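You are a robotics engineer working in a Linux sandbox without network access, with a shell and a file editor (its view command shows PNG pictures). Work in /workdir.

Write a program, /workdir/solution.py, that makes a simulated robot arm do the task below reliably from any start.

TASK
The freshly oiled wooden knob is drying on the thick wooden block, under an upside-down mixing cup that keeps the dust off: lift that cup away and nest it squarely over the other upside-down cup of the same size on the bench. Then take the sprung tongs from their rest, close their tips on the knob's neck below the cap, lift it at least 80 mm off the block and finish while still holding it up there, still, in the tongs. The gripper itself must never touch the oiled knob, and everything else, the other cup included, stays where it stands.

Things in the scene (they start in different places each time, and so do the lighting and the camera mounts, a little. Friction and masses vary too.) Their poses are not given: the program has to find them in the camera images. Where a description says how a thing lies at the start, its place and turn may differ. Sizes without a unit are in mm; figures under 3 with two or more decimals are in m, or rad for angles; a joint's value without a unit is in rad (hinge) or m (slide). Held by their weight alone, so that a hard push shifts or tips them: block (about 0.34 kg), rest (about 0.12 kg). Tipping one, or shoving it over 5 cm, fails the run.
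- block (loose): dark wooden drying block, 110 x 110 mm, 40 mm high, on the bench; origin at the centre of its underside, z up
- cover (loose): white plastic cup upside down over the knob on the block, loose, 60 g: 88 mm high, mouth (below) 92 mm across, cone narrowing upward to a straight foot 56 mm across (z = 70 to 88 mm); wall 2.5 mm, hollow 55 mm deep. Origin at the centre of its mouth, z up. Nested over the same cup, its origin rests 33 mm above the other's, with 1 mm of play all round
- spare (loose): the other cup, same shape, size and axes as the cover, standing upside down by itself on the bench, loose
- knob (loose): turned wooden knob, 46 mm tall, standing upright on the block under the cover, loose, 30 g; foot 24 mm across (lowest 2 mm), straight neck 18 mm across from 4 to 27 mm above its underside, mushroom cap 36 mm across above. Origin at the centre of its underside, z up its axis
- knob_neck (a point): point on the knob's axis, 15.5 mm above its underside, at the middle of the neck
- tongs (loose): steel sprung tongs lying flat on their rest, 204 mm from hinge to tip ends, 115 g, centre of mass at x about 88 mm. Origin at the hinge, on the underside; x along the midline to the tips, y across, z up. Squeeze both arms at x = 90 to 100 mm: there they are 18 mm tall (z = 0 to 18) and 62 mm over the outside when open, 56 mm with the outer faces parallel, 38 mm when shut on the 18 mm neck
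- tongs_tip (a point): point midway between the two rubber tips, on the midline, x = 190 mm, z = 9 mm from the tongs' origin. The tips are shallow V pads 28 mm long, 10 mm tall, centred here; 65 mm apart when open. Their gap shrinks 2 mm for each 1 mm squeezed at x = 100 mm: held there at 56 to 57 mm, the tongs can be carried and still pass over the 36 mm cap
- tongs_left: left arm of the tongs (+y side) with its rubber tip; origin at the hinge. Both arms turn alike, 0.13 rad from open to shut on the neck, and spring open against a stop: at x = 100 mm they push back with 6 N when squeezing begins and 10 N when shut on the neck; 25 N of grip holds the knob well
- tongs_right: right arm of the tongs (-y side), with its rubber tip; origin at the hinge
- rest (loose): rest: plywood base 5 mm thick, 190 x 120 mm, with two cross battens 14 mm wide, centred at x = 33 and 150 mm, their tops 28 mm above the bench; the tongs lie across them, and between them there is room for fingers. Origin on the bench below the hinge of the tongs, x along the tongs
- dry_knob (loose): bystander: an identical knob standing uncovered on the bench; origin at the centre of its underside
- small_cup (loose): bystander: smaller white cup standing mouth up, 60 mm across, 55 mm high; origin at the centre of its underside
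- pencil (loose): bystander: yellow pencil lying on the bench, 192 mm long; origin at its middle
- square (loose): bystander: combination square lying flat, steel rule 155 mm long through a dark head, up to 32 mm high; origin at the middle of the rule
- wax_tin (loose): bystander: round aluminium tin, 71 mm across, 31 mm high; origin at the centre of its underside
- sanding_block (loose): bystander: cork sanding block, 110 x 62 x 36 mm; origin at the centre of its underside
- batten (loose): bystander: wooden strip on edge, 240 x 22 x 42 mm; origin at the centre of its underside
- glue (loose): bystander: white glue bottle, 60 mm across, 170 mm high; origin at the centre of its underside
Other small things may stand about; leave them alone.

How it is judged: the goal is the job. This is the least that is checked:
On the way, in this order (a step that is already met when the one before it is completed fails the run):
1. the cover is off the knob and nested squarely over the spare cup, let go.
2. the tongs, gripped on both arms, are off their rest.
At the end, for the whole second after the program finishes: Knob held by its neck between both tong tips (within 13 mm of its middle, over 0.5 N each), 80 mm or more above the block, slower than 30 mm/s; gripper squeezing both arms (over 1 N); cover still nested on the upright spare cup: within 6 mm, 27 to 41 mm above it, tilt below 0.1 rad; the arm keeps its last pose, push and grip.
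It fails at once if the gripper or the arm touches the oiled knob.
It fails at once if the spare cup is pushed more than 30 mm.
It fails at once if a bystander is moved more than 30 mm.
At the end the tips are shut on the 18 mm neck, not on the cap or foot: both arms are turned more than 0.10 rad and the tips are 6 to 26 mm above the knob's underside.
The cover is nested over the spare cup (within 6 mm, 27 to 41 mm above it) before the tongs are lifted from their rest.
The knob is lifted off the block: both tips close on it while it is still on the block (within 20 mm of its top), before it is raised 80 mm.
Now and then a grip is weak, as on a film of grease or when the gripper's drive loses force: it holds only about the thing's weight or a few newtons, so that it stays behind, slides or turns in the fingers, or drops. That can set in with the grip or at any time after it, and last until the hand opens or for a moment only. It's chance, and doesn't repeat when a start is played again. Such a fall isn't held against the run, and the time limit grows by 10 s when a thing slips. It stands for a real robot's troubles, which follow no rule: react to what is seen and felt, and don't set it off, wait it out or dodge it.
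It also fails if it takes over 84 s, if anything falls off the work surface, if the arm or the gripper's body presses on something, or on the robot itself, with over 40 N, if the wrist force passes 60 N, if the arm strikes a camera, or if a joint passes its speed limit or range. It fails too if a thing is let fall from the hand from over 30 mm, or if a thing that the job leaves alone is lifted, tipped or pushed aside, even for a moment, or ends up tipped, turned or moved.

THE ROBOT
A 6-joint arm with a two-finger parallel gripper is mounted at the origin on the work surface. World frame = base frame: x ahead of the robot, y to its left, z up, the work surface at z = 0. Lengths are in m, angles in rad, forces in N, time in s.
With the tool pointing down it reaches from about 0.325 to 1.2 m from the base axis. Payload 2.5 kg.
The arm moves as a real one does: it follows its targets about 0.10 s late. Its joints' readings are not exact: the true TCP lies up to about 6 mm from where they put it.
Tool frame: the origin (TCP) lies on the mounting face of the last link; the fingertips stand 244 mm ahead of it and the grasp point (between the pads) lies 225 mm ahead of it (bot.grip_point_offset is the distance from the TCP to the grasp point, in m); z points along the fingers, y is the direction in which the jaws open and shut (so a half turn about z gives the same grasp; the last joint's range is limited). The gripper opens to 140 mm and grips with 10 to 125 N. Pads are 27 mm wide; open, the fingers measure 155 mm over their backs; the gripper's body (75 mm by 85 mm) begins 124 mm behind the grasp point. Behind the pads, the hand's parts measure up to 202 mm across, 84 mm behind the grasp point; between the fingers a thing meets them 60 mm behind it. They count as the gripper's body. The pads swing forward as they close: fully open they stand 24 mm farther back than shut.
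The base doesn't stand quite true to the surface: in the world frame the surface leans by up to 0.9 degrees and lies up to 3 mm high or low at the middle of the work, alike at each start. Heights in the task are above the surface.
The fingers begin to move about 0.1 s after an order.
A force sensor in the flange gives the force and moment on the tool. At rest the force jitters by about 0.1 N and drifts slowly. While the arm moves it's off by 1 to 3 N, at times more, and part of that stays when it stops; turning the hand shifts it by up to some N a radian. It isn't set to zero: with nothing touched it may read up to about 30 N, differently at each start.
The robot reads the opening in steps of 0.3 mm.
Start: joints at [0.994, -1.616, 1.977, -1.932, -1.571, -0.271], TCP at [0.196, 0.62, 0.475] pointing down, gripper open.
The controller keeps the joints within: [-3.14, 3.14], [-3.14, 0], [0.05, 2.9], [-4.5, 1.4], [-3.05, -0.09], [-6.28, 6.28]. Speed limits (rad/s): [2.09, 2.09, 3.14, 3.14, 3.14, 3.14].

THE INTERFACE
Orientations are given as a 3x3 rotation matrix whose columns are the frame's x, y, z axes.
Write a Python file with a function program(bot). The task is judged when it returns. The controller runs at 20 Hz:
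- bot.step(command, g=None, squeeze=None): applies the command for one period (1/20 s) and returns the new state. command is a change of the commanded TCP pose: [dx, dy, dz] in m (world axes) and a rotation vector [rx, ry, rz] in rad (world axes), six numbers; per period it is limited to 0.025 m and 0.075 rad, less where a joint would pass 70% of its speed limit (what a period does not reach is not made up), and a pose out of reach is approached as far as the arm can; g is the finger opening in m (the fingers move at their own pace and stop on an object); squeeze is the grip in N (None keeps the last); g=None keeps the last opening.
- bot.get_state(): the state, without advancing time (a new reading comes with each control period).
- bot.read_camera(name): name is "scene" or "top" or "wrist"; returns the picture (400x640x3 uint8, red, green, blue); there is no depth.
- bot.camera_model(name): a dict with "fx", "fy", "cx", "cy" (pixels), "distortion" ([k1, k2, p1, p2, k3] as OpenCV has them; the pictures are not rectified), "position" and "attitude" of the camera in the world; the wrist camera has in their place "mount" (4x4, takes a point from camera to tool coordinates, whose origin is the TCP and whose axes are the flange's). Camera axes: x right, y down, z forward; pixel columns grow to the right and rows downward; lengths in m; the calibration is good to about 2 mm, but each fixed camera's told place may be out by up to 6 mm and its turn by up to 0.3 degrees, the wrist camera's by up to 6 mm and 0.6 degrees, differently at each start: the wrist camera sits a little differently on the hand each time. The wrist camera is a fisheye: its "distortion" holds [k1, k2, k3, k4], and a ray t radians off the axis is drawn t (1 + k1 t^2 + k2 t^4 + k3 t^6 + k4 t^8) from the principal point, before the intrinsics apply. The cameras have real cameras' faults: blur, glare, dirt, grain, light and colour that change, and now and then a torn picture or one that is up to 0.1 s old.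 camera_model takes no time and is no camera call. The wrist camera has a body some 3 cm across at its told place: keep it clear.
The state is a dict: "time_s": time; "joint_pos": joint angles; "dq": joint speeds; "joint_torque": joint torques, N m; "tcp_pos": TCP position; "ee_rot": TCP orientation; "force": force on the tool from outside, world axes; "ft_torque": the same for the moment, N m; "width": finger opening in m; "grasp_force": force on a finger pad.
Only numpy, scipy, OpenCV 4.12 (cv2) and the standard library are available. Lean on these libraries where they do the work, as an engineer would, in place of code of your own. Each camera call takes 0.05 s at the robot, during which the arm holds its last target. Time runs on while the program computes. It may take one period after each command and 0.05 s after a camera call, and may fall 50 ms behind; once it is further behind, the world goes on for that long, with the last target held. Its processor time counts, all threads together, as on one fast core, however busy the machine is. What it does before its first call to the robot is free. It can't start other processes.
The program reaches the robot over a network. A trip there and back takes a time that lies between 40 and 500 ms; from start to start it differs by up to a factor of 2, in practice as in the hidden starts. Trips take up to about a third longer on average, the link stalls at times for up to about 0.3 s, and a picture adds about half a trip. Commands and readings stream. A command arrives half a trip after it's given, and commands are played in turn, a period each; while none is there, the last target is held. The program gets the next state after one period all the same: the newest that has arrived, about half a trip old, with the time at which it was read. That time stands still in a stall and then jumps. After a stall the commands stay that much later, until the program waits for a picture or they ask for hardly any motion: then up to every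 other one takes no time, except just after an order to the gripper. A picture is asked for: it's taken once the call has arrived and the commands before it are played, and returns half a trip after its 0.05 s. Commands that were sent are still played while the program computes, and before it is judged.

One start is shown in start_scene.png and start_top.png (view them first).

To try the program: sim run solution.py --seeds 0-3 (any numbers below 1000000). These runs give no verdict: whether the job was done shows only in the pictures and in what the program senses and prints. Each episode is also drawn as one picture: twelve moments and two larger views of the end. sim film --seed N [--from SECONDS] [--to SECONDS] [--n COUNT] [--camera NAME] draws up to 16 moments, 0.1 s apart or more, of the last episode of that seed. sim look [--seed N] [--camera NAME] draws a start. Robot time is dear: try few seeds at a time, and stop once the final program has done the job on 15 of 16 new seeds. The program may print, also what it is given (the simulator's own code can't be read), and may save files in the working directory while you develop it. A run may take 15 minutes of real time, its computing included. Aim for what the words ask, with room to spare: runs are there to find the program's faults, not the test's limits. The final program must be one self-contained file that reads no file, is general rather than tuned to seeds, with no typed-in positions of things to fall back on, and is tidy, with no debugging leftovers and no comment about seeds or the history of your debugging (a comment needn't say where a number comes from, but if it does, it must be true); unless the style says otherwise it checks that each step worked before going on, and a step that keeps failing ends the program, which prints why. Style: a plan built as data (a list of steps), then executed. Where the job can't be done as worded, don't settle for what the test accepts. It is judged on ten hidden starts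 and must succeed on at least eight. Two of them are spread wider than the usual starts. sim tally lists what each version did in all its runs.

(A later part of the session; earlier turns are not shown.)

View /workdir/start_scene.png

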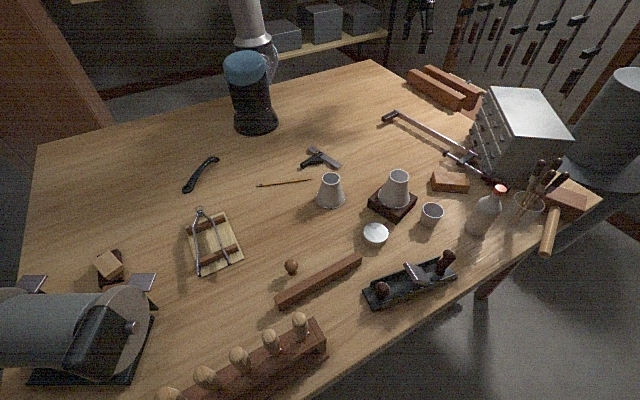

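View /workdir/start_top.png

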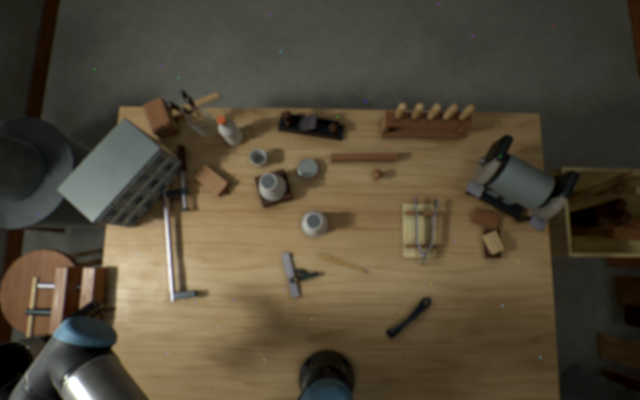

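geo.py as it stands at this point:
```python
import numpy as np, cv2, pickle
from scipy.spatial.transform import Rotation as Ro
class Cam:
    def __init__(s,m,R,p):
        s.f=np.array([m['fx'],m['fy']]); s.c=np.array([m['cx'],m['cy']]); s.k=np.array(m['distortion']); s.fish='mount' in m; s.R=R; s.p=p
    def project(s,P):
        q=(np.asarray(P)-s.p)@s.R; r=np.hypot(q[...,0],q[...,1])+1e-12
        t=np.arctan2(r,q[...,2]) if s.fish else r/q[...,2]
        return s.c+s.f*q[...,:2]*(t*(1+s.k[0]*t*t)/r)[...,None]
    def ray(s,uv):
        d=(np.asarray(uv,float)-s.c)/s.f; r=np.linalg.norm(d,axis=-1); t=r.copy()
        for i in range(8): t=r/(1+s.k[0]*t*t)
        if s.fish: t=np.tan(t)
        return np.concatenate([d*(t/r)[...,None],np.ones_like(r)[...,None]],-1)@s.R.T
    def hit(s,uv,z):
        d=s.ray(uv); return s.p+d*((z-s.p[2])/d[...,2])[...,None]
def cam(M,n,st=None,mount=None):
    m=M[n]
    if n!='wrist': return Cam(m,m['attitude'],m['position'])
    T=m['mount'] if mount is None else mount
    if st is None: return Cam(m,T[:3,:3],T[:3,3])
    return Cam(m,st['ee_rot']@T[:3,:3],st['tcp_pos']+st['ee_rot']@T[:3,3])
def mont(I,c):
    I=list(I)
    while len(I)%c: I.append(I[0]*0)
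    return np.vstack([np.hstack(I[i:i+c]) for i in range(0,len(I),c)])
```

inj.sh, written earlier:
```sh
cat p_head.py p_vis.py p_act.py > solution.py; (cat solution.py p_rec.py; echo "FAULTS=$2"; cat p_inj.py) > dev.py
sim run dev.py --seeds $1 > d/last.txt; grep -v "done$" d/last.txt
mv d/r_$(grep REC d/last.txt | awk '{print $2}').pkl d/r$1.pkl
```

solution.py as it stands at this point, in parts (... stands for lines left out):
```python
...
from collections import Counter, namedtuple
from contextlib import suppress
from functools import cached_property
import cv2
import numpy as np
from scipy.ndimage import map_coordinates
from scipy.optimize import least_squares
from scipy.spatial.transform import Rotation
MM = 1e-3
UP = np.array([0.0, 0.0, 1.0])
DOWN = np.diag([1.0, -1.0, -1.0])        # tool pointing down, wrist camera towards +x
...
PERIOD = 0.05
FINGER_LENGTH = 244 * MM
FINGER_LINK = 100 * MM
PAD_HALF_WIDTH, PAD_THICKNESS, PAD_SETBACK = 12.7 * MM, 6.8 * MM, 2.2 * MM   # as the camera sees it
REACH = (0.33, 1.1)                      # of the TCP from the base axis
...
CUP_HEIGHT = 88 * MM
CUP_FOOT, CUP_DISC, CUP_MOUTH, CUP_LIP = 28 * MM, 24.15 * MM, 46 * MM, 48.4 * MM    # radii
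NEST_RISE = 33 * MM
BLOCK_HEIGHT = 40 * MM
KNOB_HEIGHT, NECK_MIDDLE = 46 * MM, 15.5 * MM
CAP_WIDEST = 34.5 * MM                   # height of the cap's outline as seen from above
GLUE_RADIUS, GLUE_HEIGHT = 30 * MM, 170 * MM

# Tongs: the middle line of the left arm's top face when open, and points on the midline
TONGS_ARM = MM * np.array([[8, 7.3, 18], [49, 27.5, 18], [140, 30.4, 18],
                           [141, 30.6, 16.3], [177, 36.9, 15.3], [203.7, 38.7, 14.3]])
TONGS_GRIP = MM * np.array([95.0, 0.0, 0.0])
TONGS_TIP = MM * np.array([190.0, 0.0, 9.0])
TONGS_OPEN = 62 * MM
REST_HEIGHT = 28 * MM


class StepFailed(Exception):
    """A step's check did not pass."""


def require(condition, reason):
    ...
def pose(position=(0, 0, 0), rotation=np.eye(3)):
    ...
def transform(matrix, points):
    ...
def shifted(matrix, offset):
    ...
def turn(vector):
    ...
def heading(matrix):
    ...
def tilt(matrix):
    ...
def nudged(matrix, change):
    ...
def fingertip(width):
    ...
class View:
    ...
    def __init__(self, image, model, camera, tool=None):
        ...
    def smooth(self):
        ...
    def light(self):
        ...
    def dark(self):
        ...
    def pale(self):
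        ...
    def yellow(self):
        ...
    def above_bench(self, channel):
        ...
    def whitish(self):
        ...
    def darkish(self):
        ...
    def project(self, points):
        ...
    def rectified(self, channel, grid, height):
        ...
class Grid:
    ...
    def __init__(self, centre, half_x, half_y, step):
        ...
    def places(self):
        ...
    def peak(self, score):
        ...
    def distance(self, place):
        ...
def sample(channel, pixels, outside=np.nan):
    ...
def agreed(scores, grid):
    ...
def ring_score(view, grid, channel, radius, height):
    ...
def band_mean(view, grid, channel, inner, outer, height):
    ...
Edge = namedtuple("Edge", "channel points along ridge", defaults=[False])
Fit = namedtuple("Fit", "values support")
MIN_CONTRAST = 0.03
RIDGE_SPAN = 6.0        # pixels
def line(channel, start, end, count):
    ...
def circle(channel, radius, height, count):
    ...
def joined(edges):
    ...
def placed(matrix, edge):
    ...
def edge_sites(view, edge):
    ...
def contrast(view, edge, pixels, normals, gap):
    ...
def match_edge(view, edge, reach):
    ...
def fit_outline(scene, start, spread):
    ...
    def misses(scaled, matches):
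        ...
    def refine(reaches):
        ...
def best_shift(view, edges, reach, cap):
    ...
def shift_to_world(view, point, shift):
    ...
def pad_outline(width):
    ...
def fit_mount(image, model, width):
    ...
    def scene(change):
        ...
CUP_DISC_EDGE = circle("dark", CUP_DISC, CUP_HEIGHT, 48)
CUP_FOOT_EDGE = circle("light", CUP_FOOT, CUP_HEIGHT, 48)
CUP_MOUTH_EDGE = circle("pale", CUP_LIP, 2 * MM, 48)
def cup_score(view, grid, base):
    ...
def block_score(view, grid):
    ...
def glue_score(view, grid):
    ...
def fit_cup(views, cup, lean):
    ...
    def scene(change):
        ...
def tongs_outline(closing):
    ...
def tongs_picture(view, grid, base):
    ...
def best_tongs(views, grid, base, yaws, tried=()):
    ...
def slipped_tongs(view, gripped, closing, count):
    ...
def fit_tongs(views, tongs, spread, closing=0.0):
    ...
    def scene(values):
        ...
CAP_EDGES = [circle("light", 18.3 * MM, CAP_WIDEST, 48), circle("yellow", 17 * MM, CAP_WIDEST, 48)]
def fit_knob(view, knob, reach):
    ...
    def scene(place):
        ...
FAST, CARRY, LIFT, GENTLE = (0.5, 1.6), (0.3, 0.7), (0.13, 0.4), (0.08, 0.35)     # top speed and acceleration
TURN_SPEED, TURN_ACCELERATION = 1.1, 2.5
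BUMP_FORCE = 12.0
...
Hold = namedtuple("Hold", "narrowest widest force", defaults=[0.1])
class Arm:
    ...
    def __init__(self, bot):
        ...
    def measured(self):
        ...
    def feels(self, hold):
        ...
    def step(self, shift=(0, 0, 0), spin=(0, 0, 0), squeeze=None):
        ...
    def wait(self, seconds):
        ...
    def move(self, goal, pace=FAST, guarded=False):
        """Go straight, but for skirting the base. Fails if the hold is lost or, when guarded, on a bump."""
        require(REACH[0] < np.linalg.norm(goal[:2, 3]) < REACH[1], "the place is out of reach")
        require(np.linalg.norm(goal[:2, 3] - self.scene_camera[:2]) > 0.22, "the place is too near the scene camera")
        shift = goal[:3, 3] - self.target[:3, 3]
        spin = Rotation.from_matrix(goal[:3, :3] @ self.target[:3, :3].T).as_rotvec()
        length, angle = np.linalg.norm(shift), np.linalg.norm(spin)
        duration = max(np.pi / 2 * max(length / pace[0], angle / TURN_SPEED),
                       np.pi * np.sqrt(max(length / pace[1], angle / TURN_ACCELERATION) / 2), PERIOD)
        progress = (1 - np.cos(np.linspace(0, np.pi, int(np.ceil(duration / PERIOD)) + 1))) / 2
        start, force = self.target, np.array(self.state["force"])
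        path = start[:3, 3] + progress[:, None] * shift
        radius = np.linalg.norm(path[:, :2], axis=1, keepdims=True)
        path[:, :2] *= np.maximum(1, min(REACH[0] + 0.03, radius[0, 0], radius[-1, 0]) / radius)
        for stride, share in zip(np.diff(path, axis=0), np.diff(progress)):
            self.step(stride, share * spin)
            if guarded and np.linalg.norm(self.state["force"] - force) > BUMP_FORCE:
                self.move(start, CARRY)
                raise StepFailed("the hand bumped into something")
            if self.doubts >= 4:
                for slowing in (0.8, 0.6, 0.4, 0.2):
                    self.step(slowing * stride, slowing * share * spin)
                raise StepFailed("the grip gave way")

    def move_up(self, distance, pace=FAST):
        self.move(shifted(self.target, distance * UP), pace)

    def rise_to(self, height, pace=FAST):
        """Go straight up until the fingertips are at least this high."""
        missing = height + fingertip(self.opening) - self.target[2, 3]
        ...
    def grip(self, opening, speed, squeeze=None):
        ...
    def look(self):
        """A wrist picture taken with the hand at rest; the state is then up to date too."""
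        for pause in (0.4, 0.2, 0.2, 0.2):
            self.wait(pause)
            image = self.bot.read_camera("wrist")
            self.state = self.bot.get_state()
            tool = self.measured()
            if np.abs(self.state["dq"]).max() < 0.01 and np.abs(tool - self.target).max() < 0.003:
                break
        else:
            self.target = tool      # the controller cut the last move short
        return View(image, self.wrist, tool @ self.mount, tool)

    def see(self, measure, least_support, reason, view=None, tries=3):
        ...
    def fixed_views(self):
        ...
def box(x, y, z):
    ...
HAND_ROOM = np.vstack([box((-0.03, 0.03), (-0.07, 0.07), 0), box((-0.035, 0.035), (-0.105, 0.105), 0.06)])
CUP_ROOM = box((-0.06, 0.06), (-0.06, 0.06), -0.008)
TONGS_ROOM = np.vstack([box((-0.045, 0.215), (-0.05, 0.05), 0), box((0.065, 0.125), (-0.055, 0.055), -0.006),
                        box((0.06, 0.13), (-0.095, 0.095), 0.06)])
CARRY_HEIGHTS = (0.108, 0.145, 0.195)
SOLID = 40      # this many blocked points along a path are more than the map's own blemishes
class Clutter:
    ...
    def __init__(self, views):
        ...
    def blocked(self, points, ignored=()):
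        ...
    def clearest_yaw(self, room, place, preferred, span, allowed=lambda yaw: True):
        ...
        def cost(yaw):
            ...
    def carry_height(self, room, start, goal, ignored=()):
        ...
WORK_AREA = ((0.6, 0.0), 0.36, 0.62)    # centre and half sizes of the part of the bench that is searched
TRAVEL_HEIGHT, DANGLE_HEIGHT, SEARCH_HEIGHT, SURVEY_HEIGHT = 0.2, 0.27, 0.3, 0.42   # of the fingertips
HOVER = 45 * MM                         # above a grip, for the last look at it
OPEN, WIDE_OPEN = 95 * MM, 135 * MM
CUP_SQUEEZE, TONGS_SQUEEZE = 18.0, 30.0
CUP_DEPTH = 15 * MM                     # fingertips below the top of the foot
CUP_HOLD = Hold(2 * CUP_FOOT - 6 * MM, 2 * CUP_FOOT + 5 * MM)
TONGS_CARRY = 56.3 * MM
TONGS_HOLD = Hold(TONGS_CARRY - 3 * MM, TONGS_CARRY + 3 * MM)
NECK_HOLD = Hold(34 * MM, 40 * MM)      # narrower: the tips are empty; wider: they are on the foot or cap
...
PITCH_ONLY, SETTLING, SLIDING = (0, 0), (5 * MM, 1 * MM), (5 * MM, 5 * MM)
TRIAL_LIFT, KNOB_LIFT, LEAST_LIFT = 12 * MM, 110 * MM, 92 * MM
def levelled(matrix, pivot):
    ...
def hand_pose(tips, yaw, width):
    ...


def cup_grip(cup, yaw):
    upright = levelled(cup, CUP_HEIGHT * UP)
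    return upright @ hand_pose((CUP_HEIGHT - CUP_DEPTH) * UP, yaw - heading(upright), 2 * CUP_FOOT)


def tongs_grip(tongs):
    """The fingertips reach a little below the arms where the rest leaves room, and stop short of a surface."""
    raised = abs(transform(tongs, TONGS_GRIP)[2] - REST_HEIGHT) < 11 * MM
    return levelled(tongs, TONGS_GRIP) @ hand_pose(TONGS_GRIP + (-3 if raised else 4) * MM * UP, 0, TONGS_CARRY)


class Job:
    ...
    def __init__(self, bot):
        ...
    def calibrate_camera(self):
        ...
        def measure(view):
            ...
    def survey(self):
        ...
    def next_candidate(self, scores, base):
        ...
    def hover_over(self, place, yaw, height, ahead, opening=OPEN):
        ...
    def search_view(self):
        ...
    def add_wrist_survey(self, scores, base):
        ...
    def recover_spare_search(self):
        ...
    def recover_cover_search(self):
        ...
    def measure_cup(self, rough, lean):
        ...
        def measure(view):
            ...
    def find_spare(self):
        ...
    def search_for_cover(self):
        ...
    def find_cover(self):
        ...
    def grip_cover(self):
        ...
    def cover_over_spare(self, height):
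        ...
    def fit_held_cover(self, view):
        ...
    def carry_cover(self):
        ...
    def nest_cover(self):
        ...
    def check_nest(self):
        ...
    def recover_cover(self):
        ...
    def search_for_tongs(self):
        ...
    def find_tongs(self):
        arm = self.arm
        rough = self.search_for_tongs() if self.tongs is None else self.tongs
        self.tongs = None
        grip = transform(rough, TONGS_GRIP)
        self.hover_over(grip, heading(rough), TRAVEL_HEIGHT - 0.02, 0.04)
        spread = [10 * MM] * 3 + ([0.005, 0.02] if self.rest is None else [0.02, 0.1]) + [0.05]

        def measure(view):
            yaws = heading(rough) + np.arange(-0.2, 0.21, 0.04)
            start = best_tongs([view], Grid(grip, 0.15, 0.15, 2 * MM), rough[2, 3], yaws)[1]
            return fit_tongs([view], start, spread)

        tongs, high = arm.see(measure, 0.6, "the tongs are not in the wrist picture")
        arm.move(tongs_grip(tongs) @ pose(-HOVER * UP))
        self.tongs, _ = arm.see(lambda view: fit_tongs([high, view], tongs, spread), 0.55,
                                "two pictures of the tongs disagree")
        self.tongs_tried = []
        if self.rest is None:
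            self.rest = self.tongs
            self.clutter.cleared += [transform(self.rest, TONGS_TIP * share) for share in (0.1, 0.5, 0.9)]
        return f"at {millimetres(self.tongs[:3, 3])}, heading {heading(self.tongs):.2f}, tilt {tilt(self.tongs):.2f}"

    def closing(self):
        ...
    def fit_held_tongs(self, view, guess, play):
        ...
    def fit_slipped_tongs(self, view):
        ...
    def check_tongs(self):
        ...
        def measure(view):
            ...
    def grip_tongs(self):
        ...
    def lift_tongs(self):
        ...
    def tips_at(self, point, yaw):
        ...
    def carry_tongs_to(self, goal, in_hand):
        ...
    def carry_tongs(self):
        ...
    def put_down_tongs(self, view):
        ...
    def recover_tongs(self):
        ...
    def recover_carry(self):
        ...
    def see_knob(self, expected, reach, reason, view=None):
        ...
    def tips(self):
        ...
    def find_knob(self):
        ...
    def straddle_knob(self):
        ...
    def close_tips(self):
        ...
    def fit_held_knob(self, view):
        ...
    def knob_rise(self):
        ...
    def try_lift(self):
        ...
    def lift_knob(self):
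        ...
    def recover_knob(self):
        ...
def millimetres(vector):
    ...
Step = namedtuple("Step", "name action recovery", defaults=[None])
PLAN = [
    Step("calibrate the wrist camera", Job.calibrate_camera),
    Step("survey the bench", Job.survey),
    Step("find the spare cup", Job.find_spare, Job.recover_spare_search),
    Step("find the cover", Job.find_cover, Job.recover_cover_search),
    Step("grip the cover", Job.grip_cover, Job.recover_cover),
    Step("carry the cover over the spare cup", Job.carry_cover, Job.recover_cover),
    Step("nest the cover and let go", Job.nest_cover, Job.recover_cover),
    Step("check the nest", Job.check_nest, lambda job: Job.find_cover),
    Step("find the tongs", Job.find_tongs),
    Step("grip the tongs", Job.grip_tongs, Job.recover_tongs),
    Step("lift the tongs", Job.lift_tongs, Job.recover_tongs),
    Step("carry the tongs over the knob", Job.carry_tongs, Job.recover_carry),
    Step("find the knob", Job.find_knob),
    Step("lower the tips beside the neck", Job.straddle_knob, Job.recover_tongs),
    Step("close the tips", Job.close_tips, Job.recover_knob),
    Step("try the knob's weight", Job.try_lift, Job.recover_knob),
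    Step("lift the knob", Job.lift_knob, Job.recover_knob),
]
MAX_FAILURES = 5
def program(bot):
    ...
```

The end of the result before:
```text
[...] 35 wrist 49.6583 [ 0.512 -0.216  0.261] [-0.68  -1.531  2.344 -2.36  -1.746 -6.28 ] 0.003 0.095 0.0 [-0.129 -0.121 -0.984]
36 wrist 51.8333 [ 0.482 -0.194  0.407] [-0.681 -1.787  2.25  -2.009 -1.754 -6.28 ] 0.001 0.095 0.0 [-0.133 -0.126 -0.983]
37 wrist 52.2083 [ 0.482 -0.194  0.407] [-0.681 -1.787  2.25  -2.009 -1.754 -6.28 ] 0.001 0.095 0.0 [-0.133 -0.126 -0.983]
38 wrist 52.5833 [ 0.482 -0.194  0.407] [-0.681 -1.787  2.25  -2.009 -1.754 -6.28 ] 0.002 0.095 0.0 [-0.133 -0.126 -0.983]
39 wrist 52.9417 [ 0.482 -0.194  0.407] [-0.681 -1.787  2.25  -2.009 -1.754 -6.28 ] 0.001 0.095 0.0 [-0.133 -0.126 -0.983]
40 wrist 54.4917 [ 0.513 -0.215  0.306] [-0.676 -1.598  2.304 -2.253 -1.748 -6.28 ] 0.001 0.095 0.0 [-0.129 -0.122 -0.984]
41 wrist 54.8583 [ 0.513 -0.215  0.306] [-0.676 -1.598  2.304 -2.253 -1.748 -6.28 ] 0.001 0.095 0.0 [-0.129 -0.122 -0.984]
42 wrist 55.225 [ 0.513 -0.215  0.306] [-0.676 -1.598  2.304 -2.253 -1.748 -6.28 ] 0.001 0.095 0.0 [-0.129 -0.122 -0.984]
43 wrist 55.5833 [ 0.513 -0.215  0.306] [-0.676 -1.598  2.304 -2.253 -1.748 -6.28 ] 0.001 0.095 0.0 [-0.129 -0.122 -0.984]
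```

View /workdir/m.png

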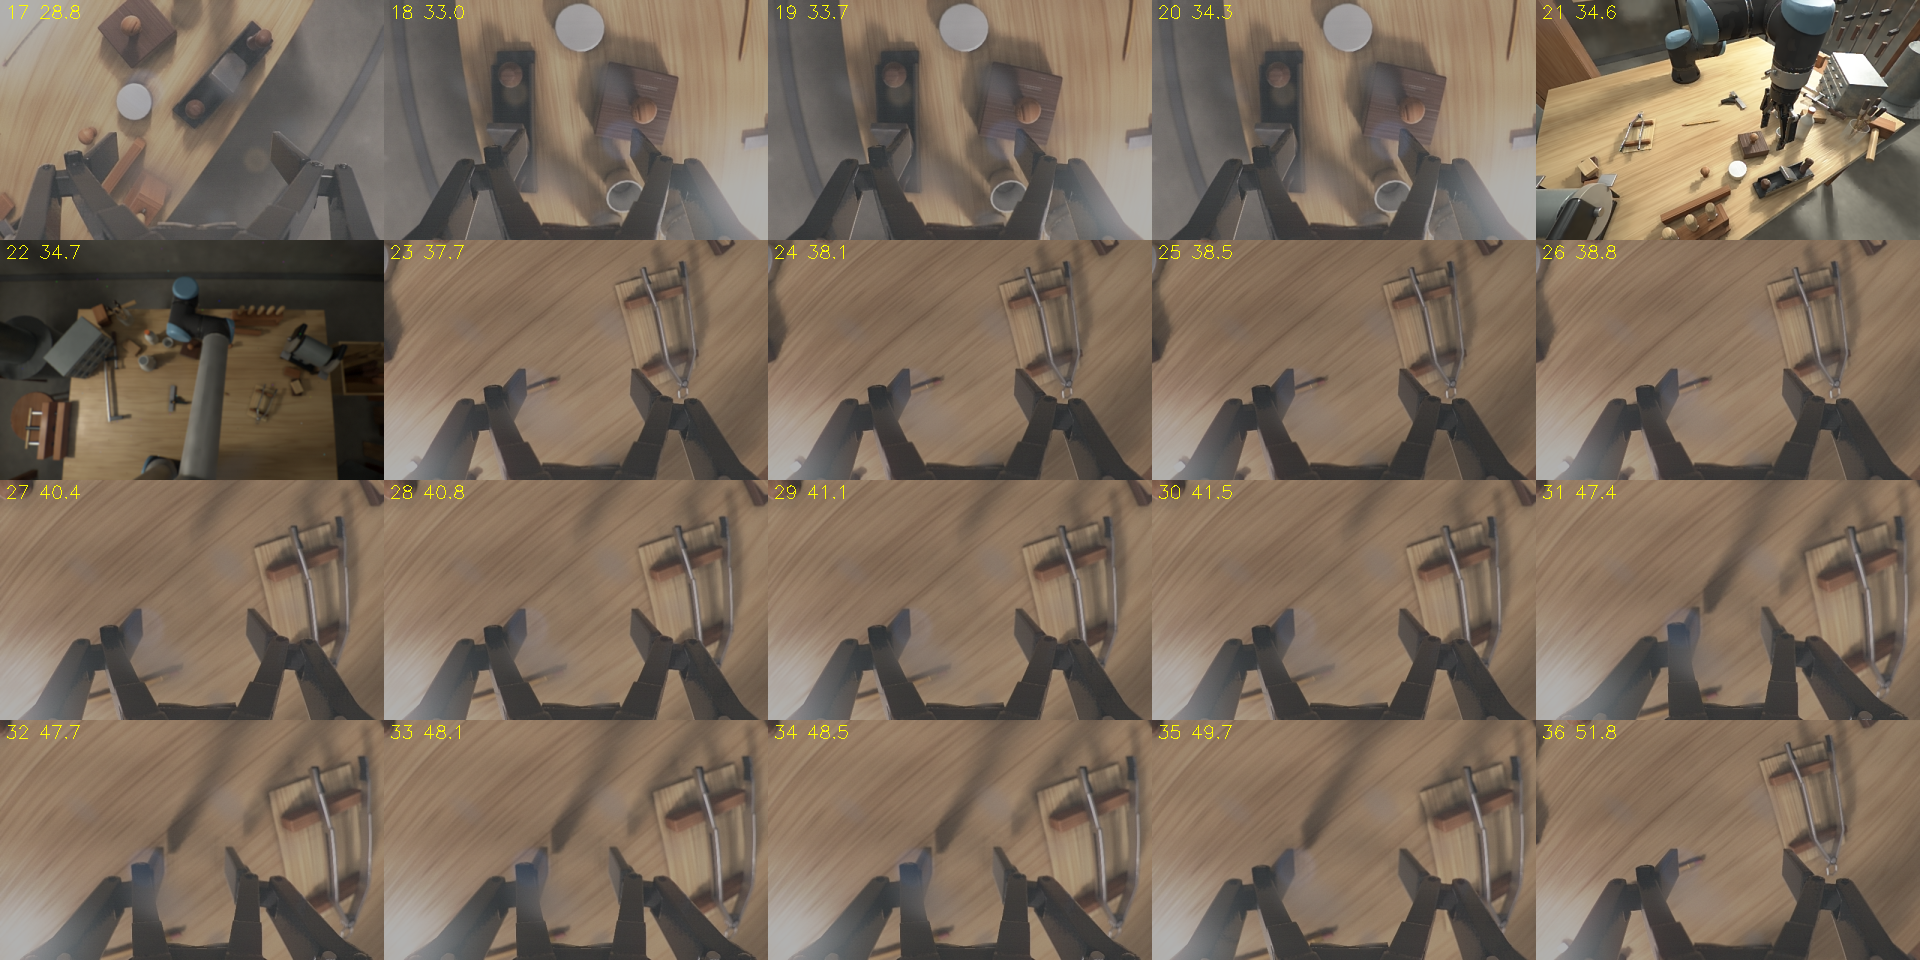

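```bash
cd /workdir; python3 - <<'E'
def rep(a,b,n=1):
    global s
    assert s.count(a)==n,(s.count(a),a); s=s.replace(a,b)
s=open('p_act.py').read()
rep('''"the place is too near the scene camera")
''','''"the place is too near the scene camera")
        self.unwind_for(goal)
''')
rep('''    def move_up(''','''    def unwind_for(self, goal):
        """Start a large turn the long way round if the short way would wind the last joint towards its limit."""
        joints = self.state["joint_pos"]
        short = (heading(goal) - heading(self.target) + np.pi) % (2 * np.pi) - np.pi
        wound = joints[0] - joints[5]
        if abs(short) > 0.6 and short * wound > 0 and abs(wound + short) > np.pi + 0.1:
            half = short / 2 - np.sign(short) * np.pi
            self.move(pose(self.target[:3, 3], turn(half * UP) @ self.target[:3, :3]))

    def move_up(''')
rep('''            self.target = tool      # the controller cut the last move short
''','''            self.target = tool
            raise StepFailed("the arm did not come to rest at its target")
''')
open('p_act.py','w').write(s)
E
cat > inj28.txt <<'E'
[]; _s=Job.survey
def _b(j):
    _s(j)
    for v in j.overview:
        v.__dict__['pale']=v.pale.copy(); v.__dict__['dark']=v.dark.copy(); P=best_tongs([v],Grid(*WORK_AREA,.005),.028,np.arange(-1,1,.12))[1]; u=np.int32(v.project(transform(P,TONGS_GRIP))); b=(slice(u[1]-50,u[1]+50),slice(u[0]-50,u[0]+50)); v.pale[b]=v.pale[b].mean(); v.dark[b]=v.dark[b].mean()
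PLAN[1]=PLAN[1]._replace(action=_b)
E
bash inj.sh 28 "$(cat inj28.txt)"; python3 -c "
import pickle,numpy as np
D=pickle.load(open('d/r28.pkl','rb')); q=np.array([st['joint_pos'] for c,g,st in D['log']]); print(q.min(0),q.max(0))"
```

```text
seed 28: ran (52.78 s, 2.82 s of it while the program computed)
  peaks (forces smoothed over 0.04 s; joint_speed as a share of its limit): {'wrist_N': 8.97, 'joint_speed': 0.62}
  printed:
      5.1 s  find the spare cup: at (604.2, 316.2, 2.7) mm
      8.3 s  find the cover: at (694.4, 57.9, 44.6) mm, tilt 0.02
     13.4 s  carry the cover over the spare cup: at height 108 mm, shifted 0.8 mm in the fingers
     17.0 s  check the nest: (0.3, 0.7, 32.3) mm from the spare cup, tilt 0.03
     22.1 s  find the tongs: FAILED, the tongs are not in the wrist picture
     30.9 s  find the tongs: FAILED, the tongs are not in the wrist picture
     35.6 s  find the tongs: at (279.1, -342.8, 36.9) mm, heading -0.41, tilt 0.06
     37.9 s  grip the tongs: tips at (95.4, 0.0, 235.0) mm in the tool frame
     39.1 s  lift the tongs: tips drifted (0.0, 0.2, 0.4) mm
     43.2 s  carry the tongs over the knob: at height 108 mm, heading -0.41, tips drifted (-0.0, 0.2, -0.3) mm
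     43.8 s  find the knob: at (697.0, 54.3, 46.2) mm
     46.1 s  lower the tips beside the neck: knob (-0.0, 0.7, -0.0) mm from the tips
     47.8 s  close the tips: opening 37.3 mm, grip 30 N
     48.9 s  try the knob's weight: knob moved (0.1, -0.0, 10.8) mm
     51.4 s  lift the knob: knob moved (0.2, -0.0, 109.3) mm and is still, grip 30 N
    Done: the knob is held up in the tongs.
    REC f7787d
seed 28 drawn, picture: /workdir/pics/film_64_28.png
1 run
[-1.20398689 -1.89434481  1.52568356 -2.36542352 -1.57092357 -2.34616216] [ 0.99402765 -1.23719443  2.40046371 -1.80361363 -1.57066375  1.54735656]
```

```bash
cd /workdir; python3 - <<'E'
def rep(a,b,n=1):
    global s
    assert s.count(a)==n,(s.count(a),a); s=s.replace(a,b)
s=open('p_head.py').read()
rep("REST_HEIGHT = 28 * MM\n","REST_HEIGHT, REST_PITCH = 28 * MM, 0.02  # on their rest the tongs lie slightly tips down\n")
open('p_head.py','w').write(s)
s=open('p_act.py').read()
rep('''def tongs_grip(tongs):''','''def at_rest_height(tongs):
    return abs(transform(tongs, TONGS_GRIP)[2] - REST_HEIGHT) < 11 * MM


def steadied(tongs):
    """Pictures from above tell little about tilt, so tongs on their rest are taken to lie much as the rest has them."""
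    if not at_rest_height(tongs) or tilt(tongs) > 0.12:
        return tongs
    pitch = (2 * REST_PITCH - np.arcsin(tongs[2, 0])) / 3
    return pose(transform(tongs, TONGS_GRIP), turn(heading(tongs) * UP) @ turn((0, pitch, 0))) @ pose(-TONGS_GRIP)


def tongs_grip(tongs):''')
rep('''    raised = abs(transform(tongs, TONGS_GRIP)[2] - REST_HEIGHT) < 11 * MM
    return levelled(tongs, TONGS_GRIP) @ hand_pose(TONGS_GRIP + (-3 if raised else 4) * MM * UP, 0, TONGS_CARRY)''','''    depth = 3 * MM if at_rest_height(tongs) else -4 * MM
    return levelled(tongs, TONGS_GRIP) @ hand_pose(TONGS_GRIP - depth * UP, 0, TONGS_CARRY)''')
rep('''        arm.move(tongs_grip(tongs) @ pose(-HOVER * UP))
        self.tongs, _ = arm.see(lambda view: fit_tongs([high, view], tongs, spread), 0.55,
                                "two pictures of the tongs disagree")
        self.tongs_tried = []
''','''        arm.move(tongs_grip(steadied(tongs)) @ pose(-HOVER * UP))
        tongs, _ = arm.see(lambda view: fit_tongs([high, view], tongs, spread), 0.55,
                           "two pictures of the tongs disagree")
        self.tongs, self.tongs_tried = steadied(tongs), []
''')
rep("so tongs on their rest are taken to lie much as the rest has them.","so for tongs on their rest the usual pitch counts for more.")
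open('p_act.py','w').write(s)
E
cat p_head.py p_vis.py p_act.py > solution.py; awk 'length>120{print "long "FNR}' solution.py; md5sum solution.py; sim run solution.py --seeds 2001-2008 > d/f2.txt; grep -E "ran|stopped|FAIL|Stop|Done|peaks|check the nest|grip the tongs|lift the knob|Error|Trace" d/f2.txt
```

```text
fd2196b4adc9dcf8427c5a47669a1e7b  solution.py
seed 2001: ran (38.23 s, 1.47 s of it while the program computed)
  peaks (forces smoothed over 0.04 s; joint_speed as a share of its limit): {'wrist_N': 10.74, 'joint_speed': 0.49}
     16.9 s  check the nest: (-0.2, 1.1, 33.7) mm from the spare cup, tilt 0.02
     23.0 s  grip the tongs: tips at (95.2, 0.0, 231.5) mm in the tool frame
     36.8 s  lift the knob: knob moved (-0.0, -0.0, 109.3) mm and is still, grip 29 N
    Done: the knob is held up in the tongs.
seed 2002: ran (40.84 s, 1.36 s of it while the program computed)
  peaks (forces smoothed over 0.04 s; joint_speed as a share of its limit): {'wrist_N': 7.94, 'joint_speed': 0.45}
     18.2 s  check the nest: (0.2, 1.0, 32.7) mm from the spare cup, tilt 0.02
     24.6 s  grip the tongs: tips at (95.2, 0.0, 231.3) mm in the tool frame
     39.4 s  lift the knob: knob moved (-0.3, 0.2, 110.4) mm and is still, grip 29 N
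    Done: the knob is held up in the tongs.
seed 2003: ran (38.68 s, 1.49 s of it while the program computed)
  peaks (forces smoothed over 0.04 s; joint_speed as a share of its limit): {'wrist_N': 5.0, 'joint_speed': 0.57}
     16.3 s  check the nest: (-0.2, 0.2, 33.7) mm from the spare cup, tilt 0.02
     22.7 s  grip the tongs: tips at (95.1, 0.0, 230.8) mm in the tool frame
     37.3 s  lift the knob: knob moved (0.0, -0.1, 109.3) mm and is still, grip 29 N
    Done: the knob is held up in the tongs.
seed 2004: ran (40.3 s, 1.57 s of it while the program computed)
  peaks (forces smoothed over 0.04 s; joint_speed as a share of its limit): {'wrist_N': 9.27, 'joint_speed': 0.62}
     18.0 s  check the nest: (-0.3, 1.0, 33.3) mm from the spare cup, tilt 0.02
     23.9 s  grip the tongs: tips at (95.2, 0.0, 231.5) mm in the tool frame
     38.9 s  lift the knob: knob moved (-0.0, -0.0, 109.5) mm and is still, grip 29 N
    Done: the knob is held up in the tongs.
seed 2005: ran (37.68 s, 1.32 s of it while the program computed)
  peaks (forces smoothed over 0.04 s; joint_speed as a share of its limit): {'wrist_N': 8.36, 'joint_speed': 0.45}
     17.4 s  check the nest: (-0.7, 0.6, 32.7) mm from the spare cup, tilt 0.02
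     23.8 s  grip the tongs: tips at (95.2, 0.0, 231.4) mm in the tool frame
     36.3 s  lift the knob: knob moved (-0.0, 0.1, 109.1) mm and is still, grip 29 N
    Done: the knob is held up in the tongs.
seed 2006: ran (38.83 s, 1.38 s of it while the program computed)
  peaks (forces smoothed over 0.04 s; joint_speed as a share of its limit): {'wrist_N': 7.59, 'joint_speed': 0.44}
     16.8 s  check the nest: (-0.1, 0.3, 33.2) mm from the spare cup, tilt 0.01
     23.9 s  grip the tongs: tips at (95.2, 0.0, 231.7) mm in the tool frame
     37.4 s  lift the knob: knob moved (-0.0, 0.1, 109.4) mm and is still, grip 29 N
    Done: the knob is held up in the tongs.
seed 2007: ran (40.88 s, 1.54 s of it while the program computed)
  peaks (forces smoothed over 0.04 s; joint_speed as a share of its limit): {'wrist_N': 10.4, 'joint_speed': 0.63}
     18.7 s  check the nest: (-0.3, 0.9, 33.7) mm from the spare cup, tilt 0.02
     24.8 s  grip the tongs: tips at (95.2, 0.0, 231.2) mm in the tool frame
     39.5 s  lift the knob: knob moved (0.1, -0.1, 109.1) mm and is still, grip 29 N
    Done: the knob is held up in the tongs.
seed 2008: ran (40.94 s, 1.39 s of it while the program computed)
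  peaks (forces smoothed over 0.04 s; joint_speed as a share of its limit): {'wrist_N': 8.68, 'joint_speed': 0.45}
     18.2 s  check the nest: (-0.3, 0.4, 32.1) mm from the spare cup, tilt 0.02
     25.1 s  grip the tongs: tips at (95.2, 0.0, 231.8) mm in the tool frame
     39.5 s  lift the knob: knob moved (-0.0, 0.0, 109.2) mm and is still, grip 29 N
    Done: the knob is held up in the tongs.
```

```bash
cd /workdir; sim run solution.py --seeds 2009-2016 > d/f3.txt; grep -E "ran|stopped|FAIL|Stop|Done|peaks|check the nest|lift the knob|Error|Trace" d/f3.txt; python3 -c "
from geo import *
import re
F=re.findall(r'picture: (\S+)',open('d/f2.txt').read()+open('d/f3.txt').read())
I=[cv2.imread(f) for f in F]
cv2.imwrite('m.png',mont([np.hstack([cv2.resize(i[675:,150:450],(180,270)),cv2.resize(i[780:1050,720:1060],(300,270))]) for i in I],4))
cv2.imwrite('m2.png',mont([cv2.resize(np.hstack([i[30:180,70:250],i[480:630,970:1150]]),None,fx=1.35,fy=1.35,interpolation=cv2.INTER_CUBIC) for i in I],4))"
```

View /workdir/m.png

View /workdir/m2.png

```text
seed 2009: ran (47.31 s, 1.77 s of it while the program computed)
  peaks (forces smoothed over 0.04 s; joint_speed as a share of its limit): {'wrist_N': 8.83, 'joint_speed': 0.53}
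     11.0 s  grip the cover: FAILED, the grip is weak
     26.0 s  check the nest: (0.3, 0.6, 34.0) mm from the spare cup, tilt 0.02
     45.9 s  lift the knob: knob moved (-0.6, -0.1, 112.3) mm and is still, grip 29 N
    Done: the knob is held up in the tongs.
seed 2010: ran (37.38 s, 1.52 s of it while the program computed)
  peaks (forces smoothed over 0.04 s; joint_speed as a share of its limit): {'wrist_N': 8.93, 'joint_speed': 0.57}
     17.1 s  check the nest: (0.0, 0.3, 33.3) mm from the spare cup, tilt 0.02
     36.0 s  lift the knob: knob moved (-0.5, -0.3, 112.1) mm and is still, grip 29 N
    Done: the knob is held up in the tongs.
seed 2011: ran (42.5 s, 1.38 s of it while the program computed)
  peaks (forces smoothed over 0.04 s; joint_speed as a share of its limit): {'wrist_N': 9.13, 'joint_speed': 0.5}
     18.7 s  check the nest: (-0.2, 0.7, 32.7) mm from the spare cup, tilt 0.02
     41.1 s  lift the knob: knob moved (-0.0, 0.1, 109.4) mm and is still, grip 29 N
    Done: the knob is held up in the tongs.
seed 2012: ran (40.73 s, 1.5 s of it while the program computed)
  peaks (forces smoothed over 0.04 s; joint_speed as a share of its limit): {'wrist_N': 8.37, 'joint_speed': 0.51}
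     20.2 s  check the nest: (0.7, 0.1, 32.6) mm from the spare cup, tilt 0.02
     39.3 s  lift the knob: knob moved (0.0, 0.0, 109.5) mm and is still, grip 29 N
    Done: the knob is held up in the tongs.
seed 2013: ran (42.73 s, 1.5 s of it while the program computed)
  peaks (forces smoothed over 0.04 s; joint_speed as a share of its limit): {'wrist_N': 8.99, 'joint_speed': 0.57}
     19.8 s  check the nest: (0.5, 0.7, 35.0) mm from the spare cup, tilt 0.03
     41.3 s  lift the knob: knob moved (-0.8, -0.1, 112.8) mm and is still, grip 29 N
    Done: the knob is held up in the tongs.
seed 2014: ran (38.88 s, 1.57 s of it while the program computed)
  peaks (forces smoothed over 0.04 s; joint_speed as a share of its limit): {'wrist_N': 8.63, 'joint_speed': 0.5}
     17.0 s  check the nest: (-0.2, 0.3, 32.4) mm from the spare cup, tilt 0.02
     37.5 s  lift the knob: knob moved (-0.2, 0.0, 110.3) mm and is still, grip 29 N
    Done: the knob is held up in the tongs.
seed 2015: ran (40.53 s, 1.49 s of it while the program computed)
  peaks (forces smoothed over 0.04 s; joint_speed as a share of its limit): {'wrist_N': 7.75, 'joint_speed': 0.5}
     17.7 s  check the nest: (-0.8, 0.2, 33.4) mm from the spare cup, tilt 0.02
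     39.1 s  lift the knob: knob moved (0.0, 0.1, 108.5) mm and is still, grip 29 N
    Done: the knob is held up in the tongs.
seed 2016: ran (42.37 s, 1.4 s of it while the program computed)
  peaks (forces smoothed over 0.04 s; joint_speed as a share of its limit): {'wrist_N': 9.47, 'joint_speed': 0.48}
     19.1 s  check the nest: (-0.0, 0.6, 33.7) mm from the spare cup, tilt 0.02
     41.0 s  lift the knob: knob moved (-0.2, 0.1, 110.6) mm and is still, grip 29 N
    Done: the knob is held up in the tongs.
```

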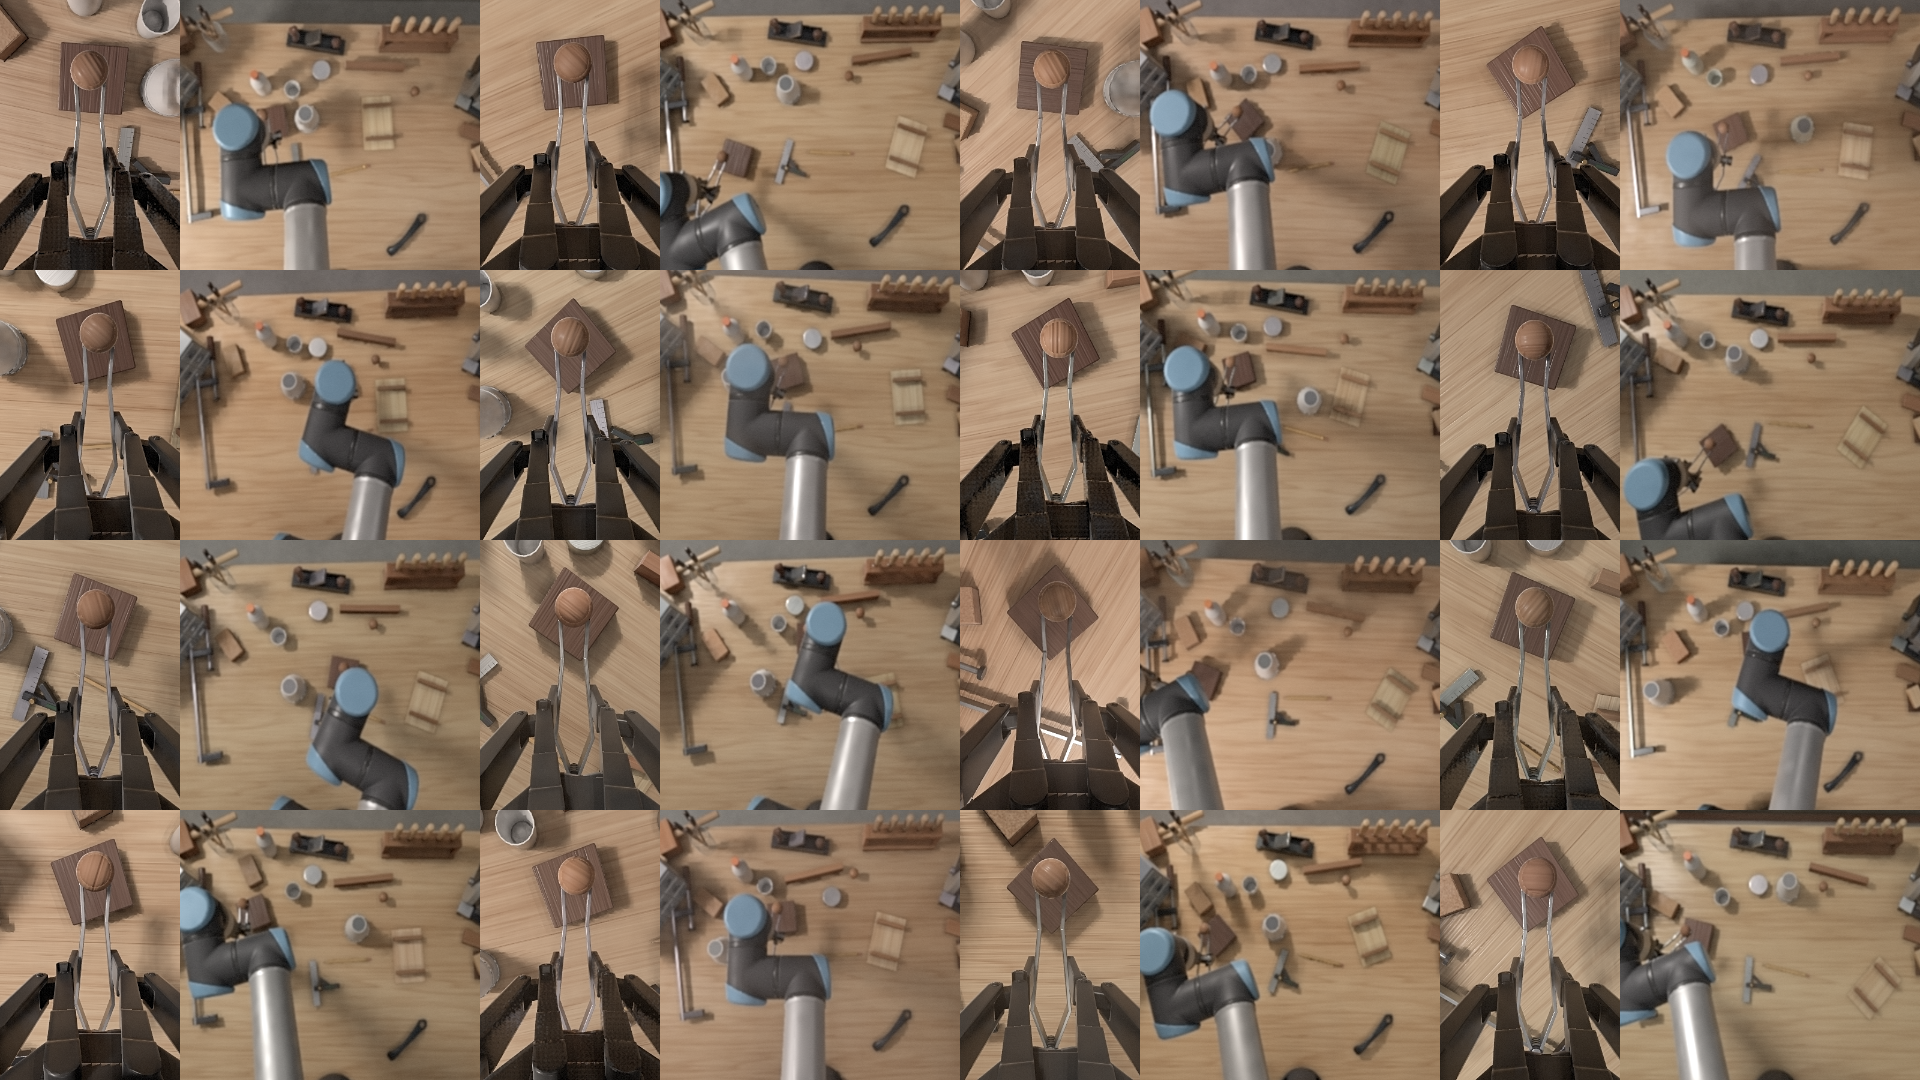

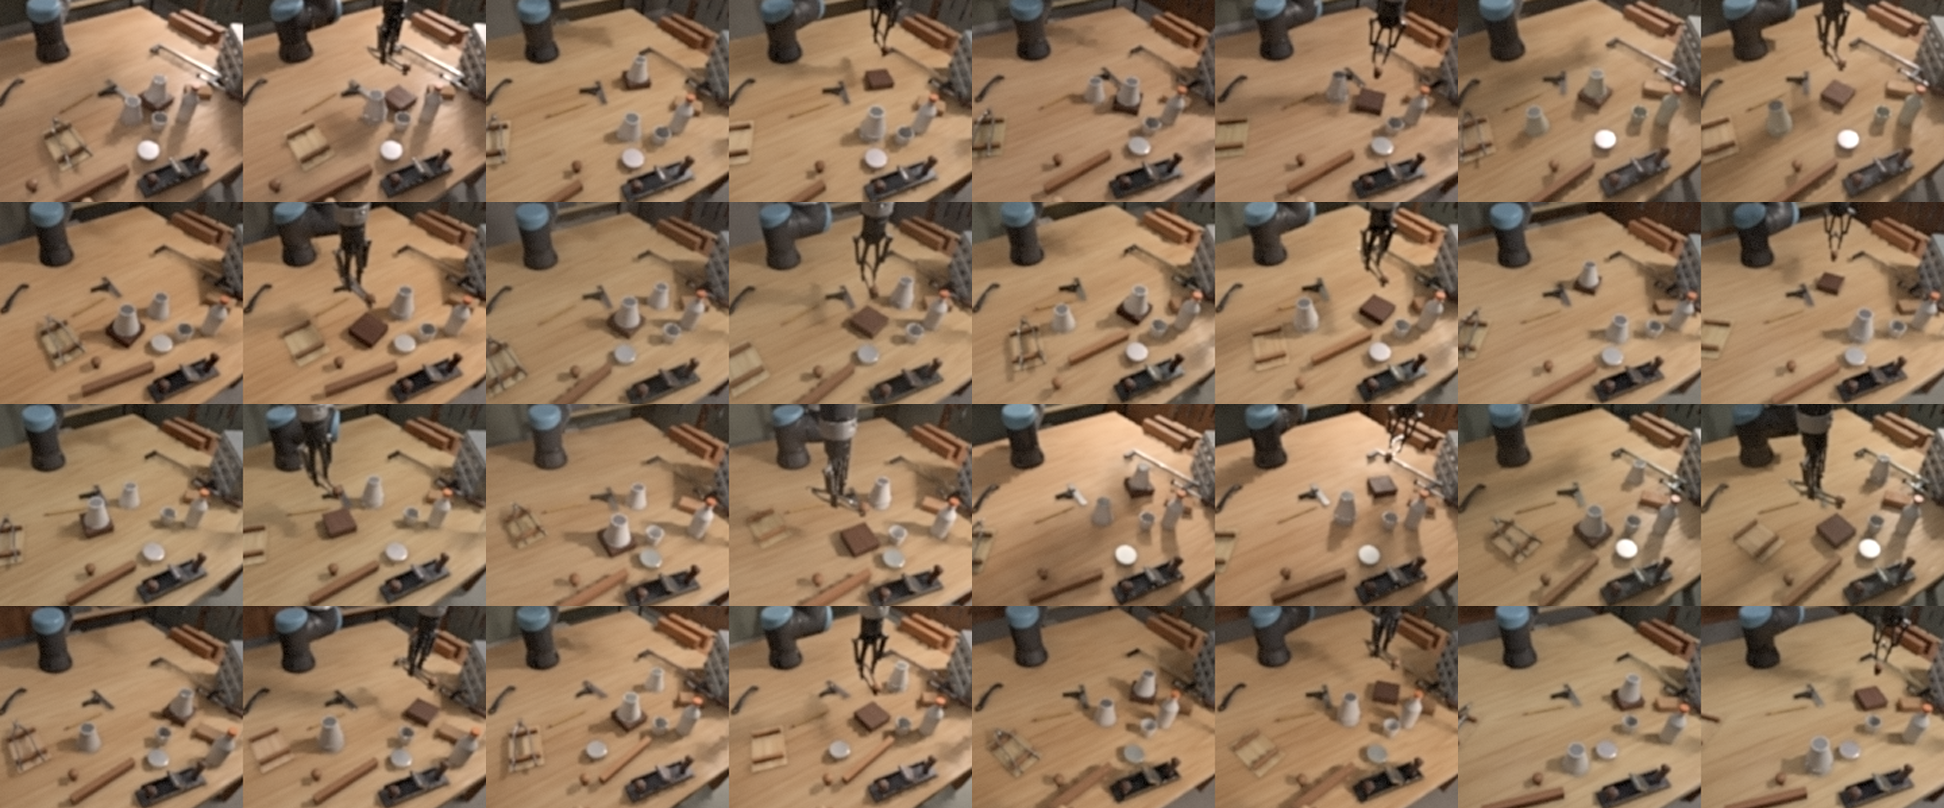

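```bash
cd /workdir && md5sum solution.py && wc -l solution.py && sim tally | tail -40
```

```text
fd2196b4adc9dcf8427c5a47669a1e7b  solution.py
1174 solution.py
versions 1-11: 35 runs
version 12, dev.py: 1 runs, on seeds 24; peak wrist force 9 N, highest fall 18 mm, largest shift of a thing to be left alone 0 mm
version 13, dev.py: 8 runs, on seeds 30-37; peak wrist force 16 N, highest fall 1 mm, largest shift of a thing to be left alone 0 mm
version 14, dev.py: 4 runs, on seeds 30,33,36-37; peak wrist force 13 N, highest fall 0 mm, largest shift of a thing to be left alone 0 mm
version 15, dev.py: 1 runs, on seeds 23; peak wrist force 9 N, highest fall 44 mm, largest shift of a thing to be left alone 0 mm
version 16, dev.py: 2 runs, on seeds 23,25; peak wrist force 14 N, highest fall 40 mm, largest shift of a thing to be left alone 0 mm
version 17, dev.py: 1 runs, on seeds 26; peak wrist force 13 N, highest fall 9 mm, largest shift of a thing to be left alone 0 mm
version 18, dev.py: 1 runs, on seeds 27; peak wrist force 7 N, highest fall 0 mm, largest shift of a thing to be left alone 0 mm
version 19, solution.py: 8 runs, on seeds 1001-1008; peak wrist force 9 N, highest fall 1 mm, largest shift of a thing to be left alone 0 mm
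version 20, dev.py: 1 runs, on seeds 1007; peak wrist force 8 N, highest fall 0 mm, largest shift of a thing to be left alone 0 mm
version 21, dev.py: 1 runs, on seeds 28; peak wrist force 6 N, highest fall 1 mm, largest shift of a thing to be left alone 0 mm
version 22, dev.py: 1 runs, on seeds 28; peak wrist force 9 N, highest fall 1 mm, largest shift of a thing to be left alone 0 mm
version 23, solution.py as it stands: 16 runs, on seeds 2001-2016; peak wrist force 11 N, highest fall 0 mm, largest shift of a thing to be left alone 0 mm
```

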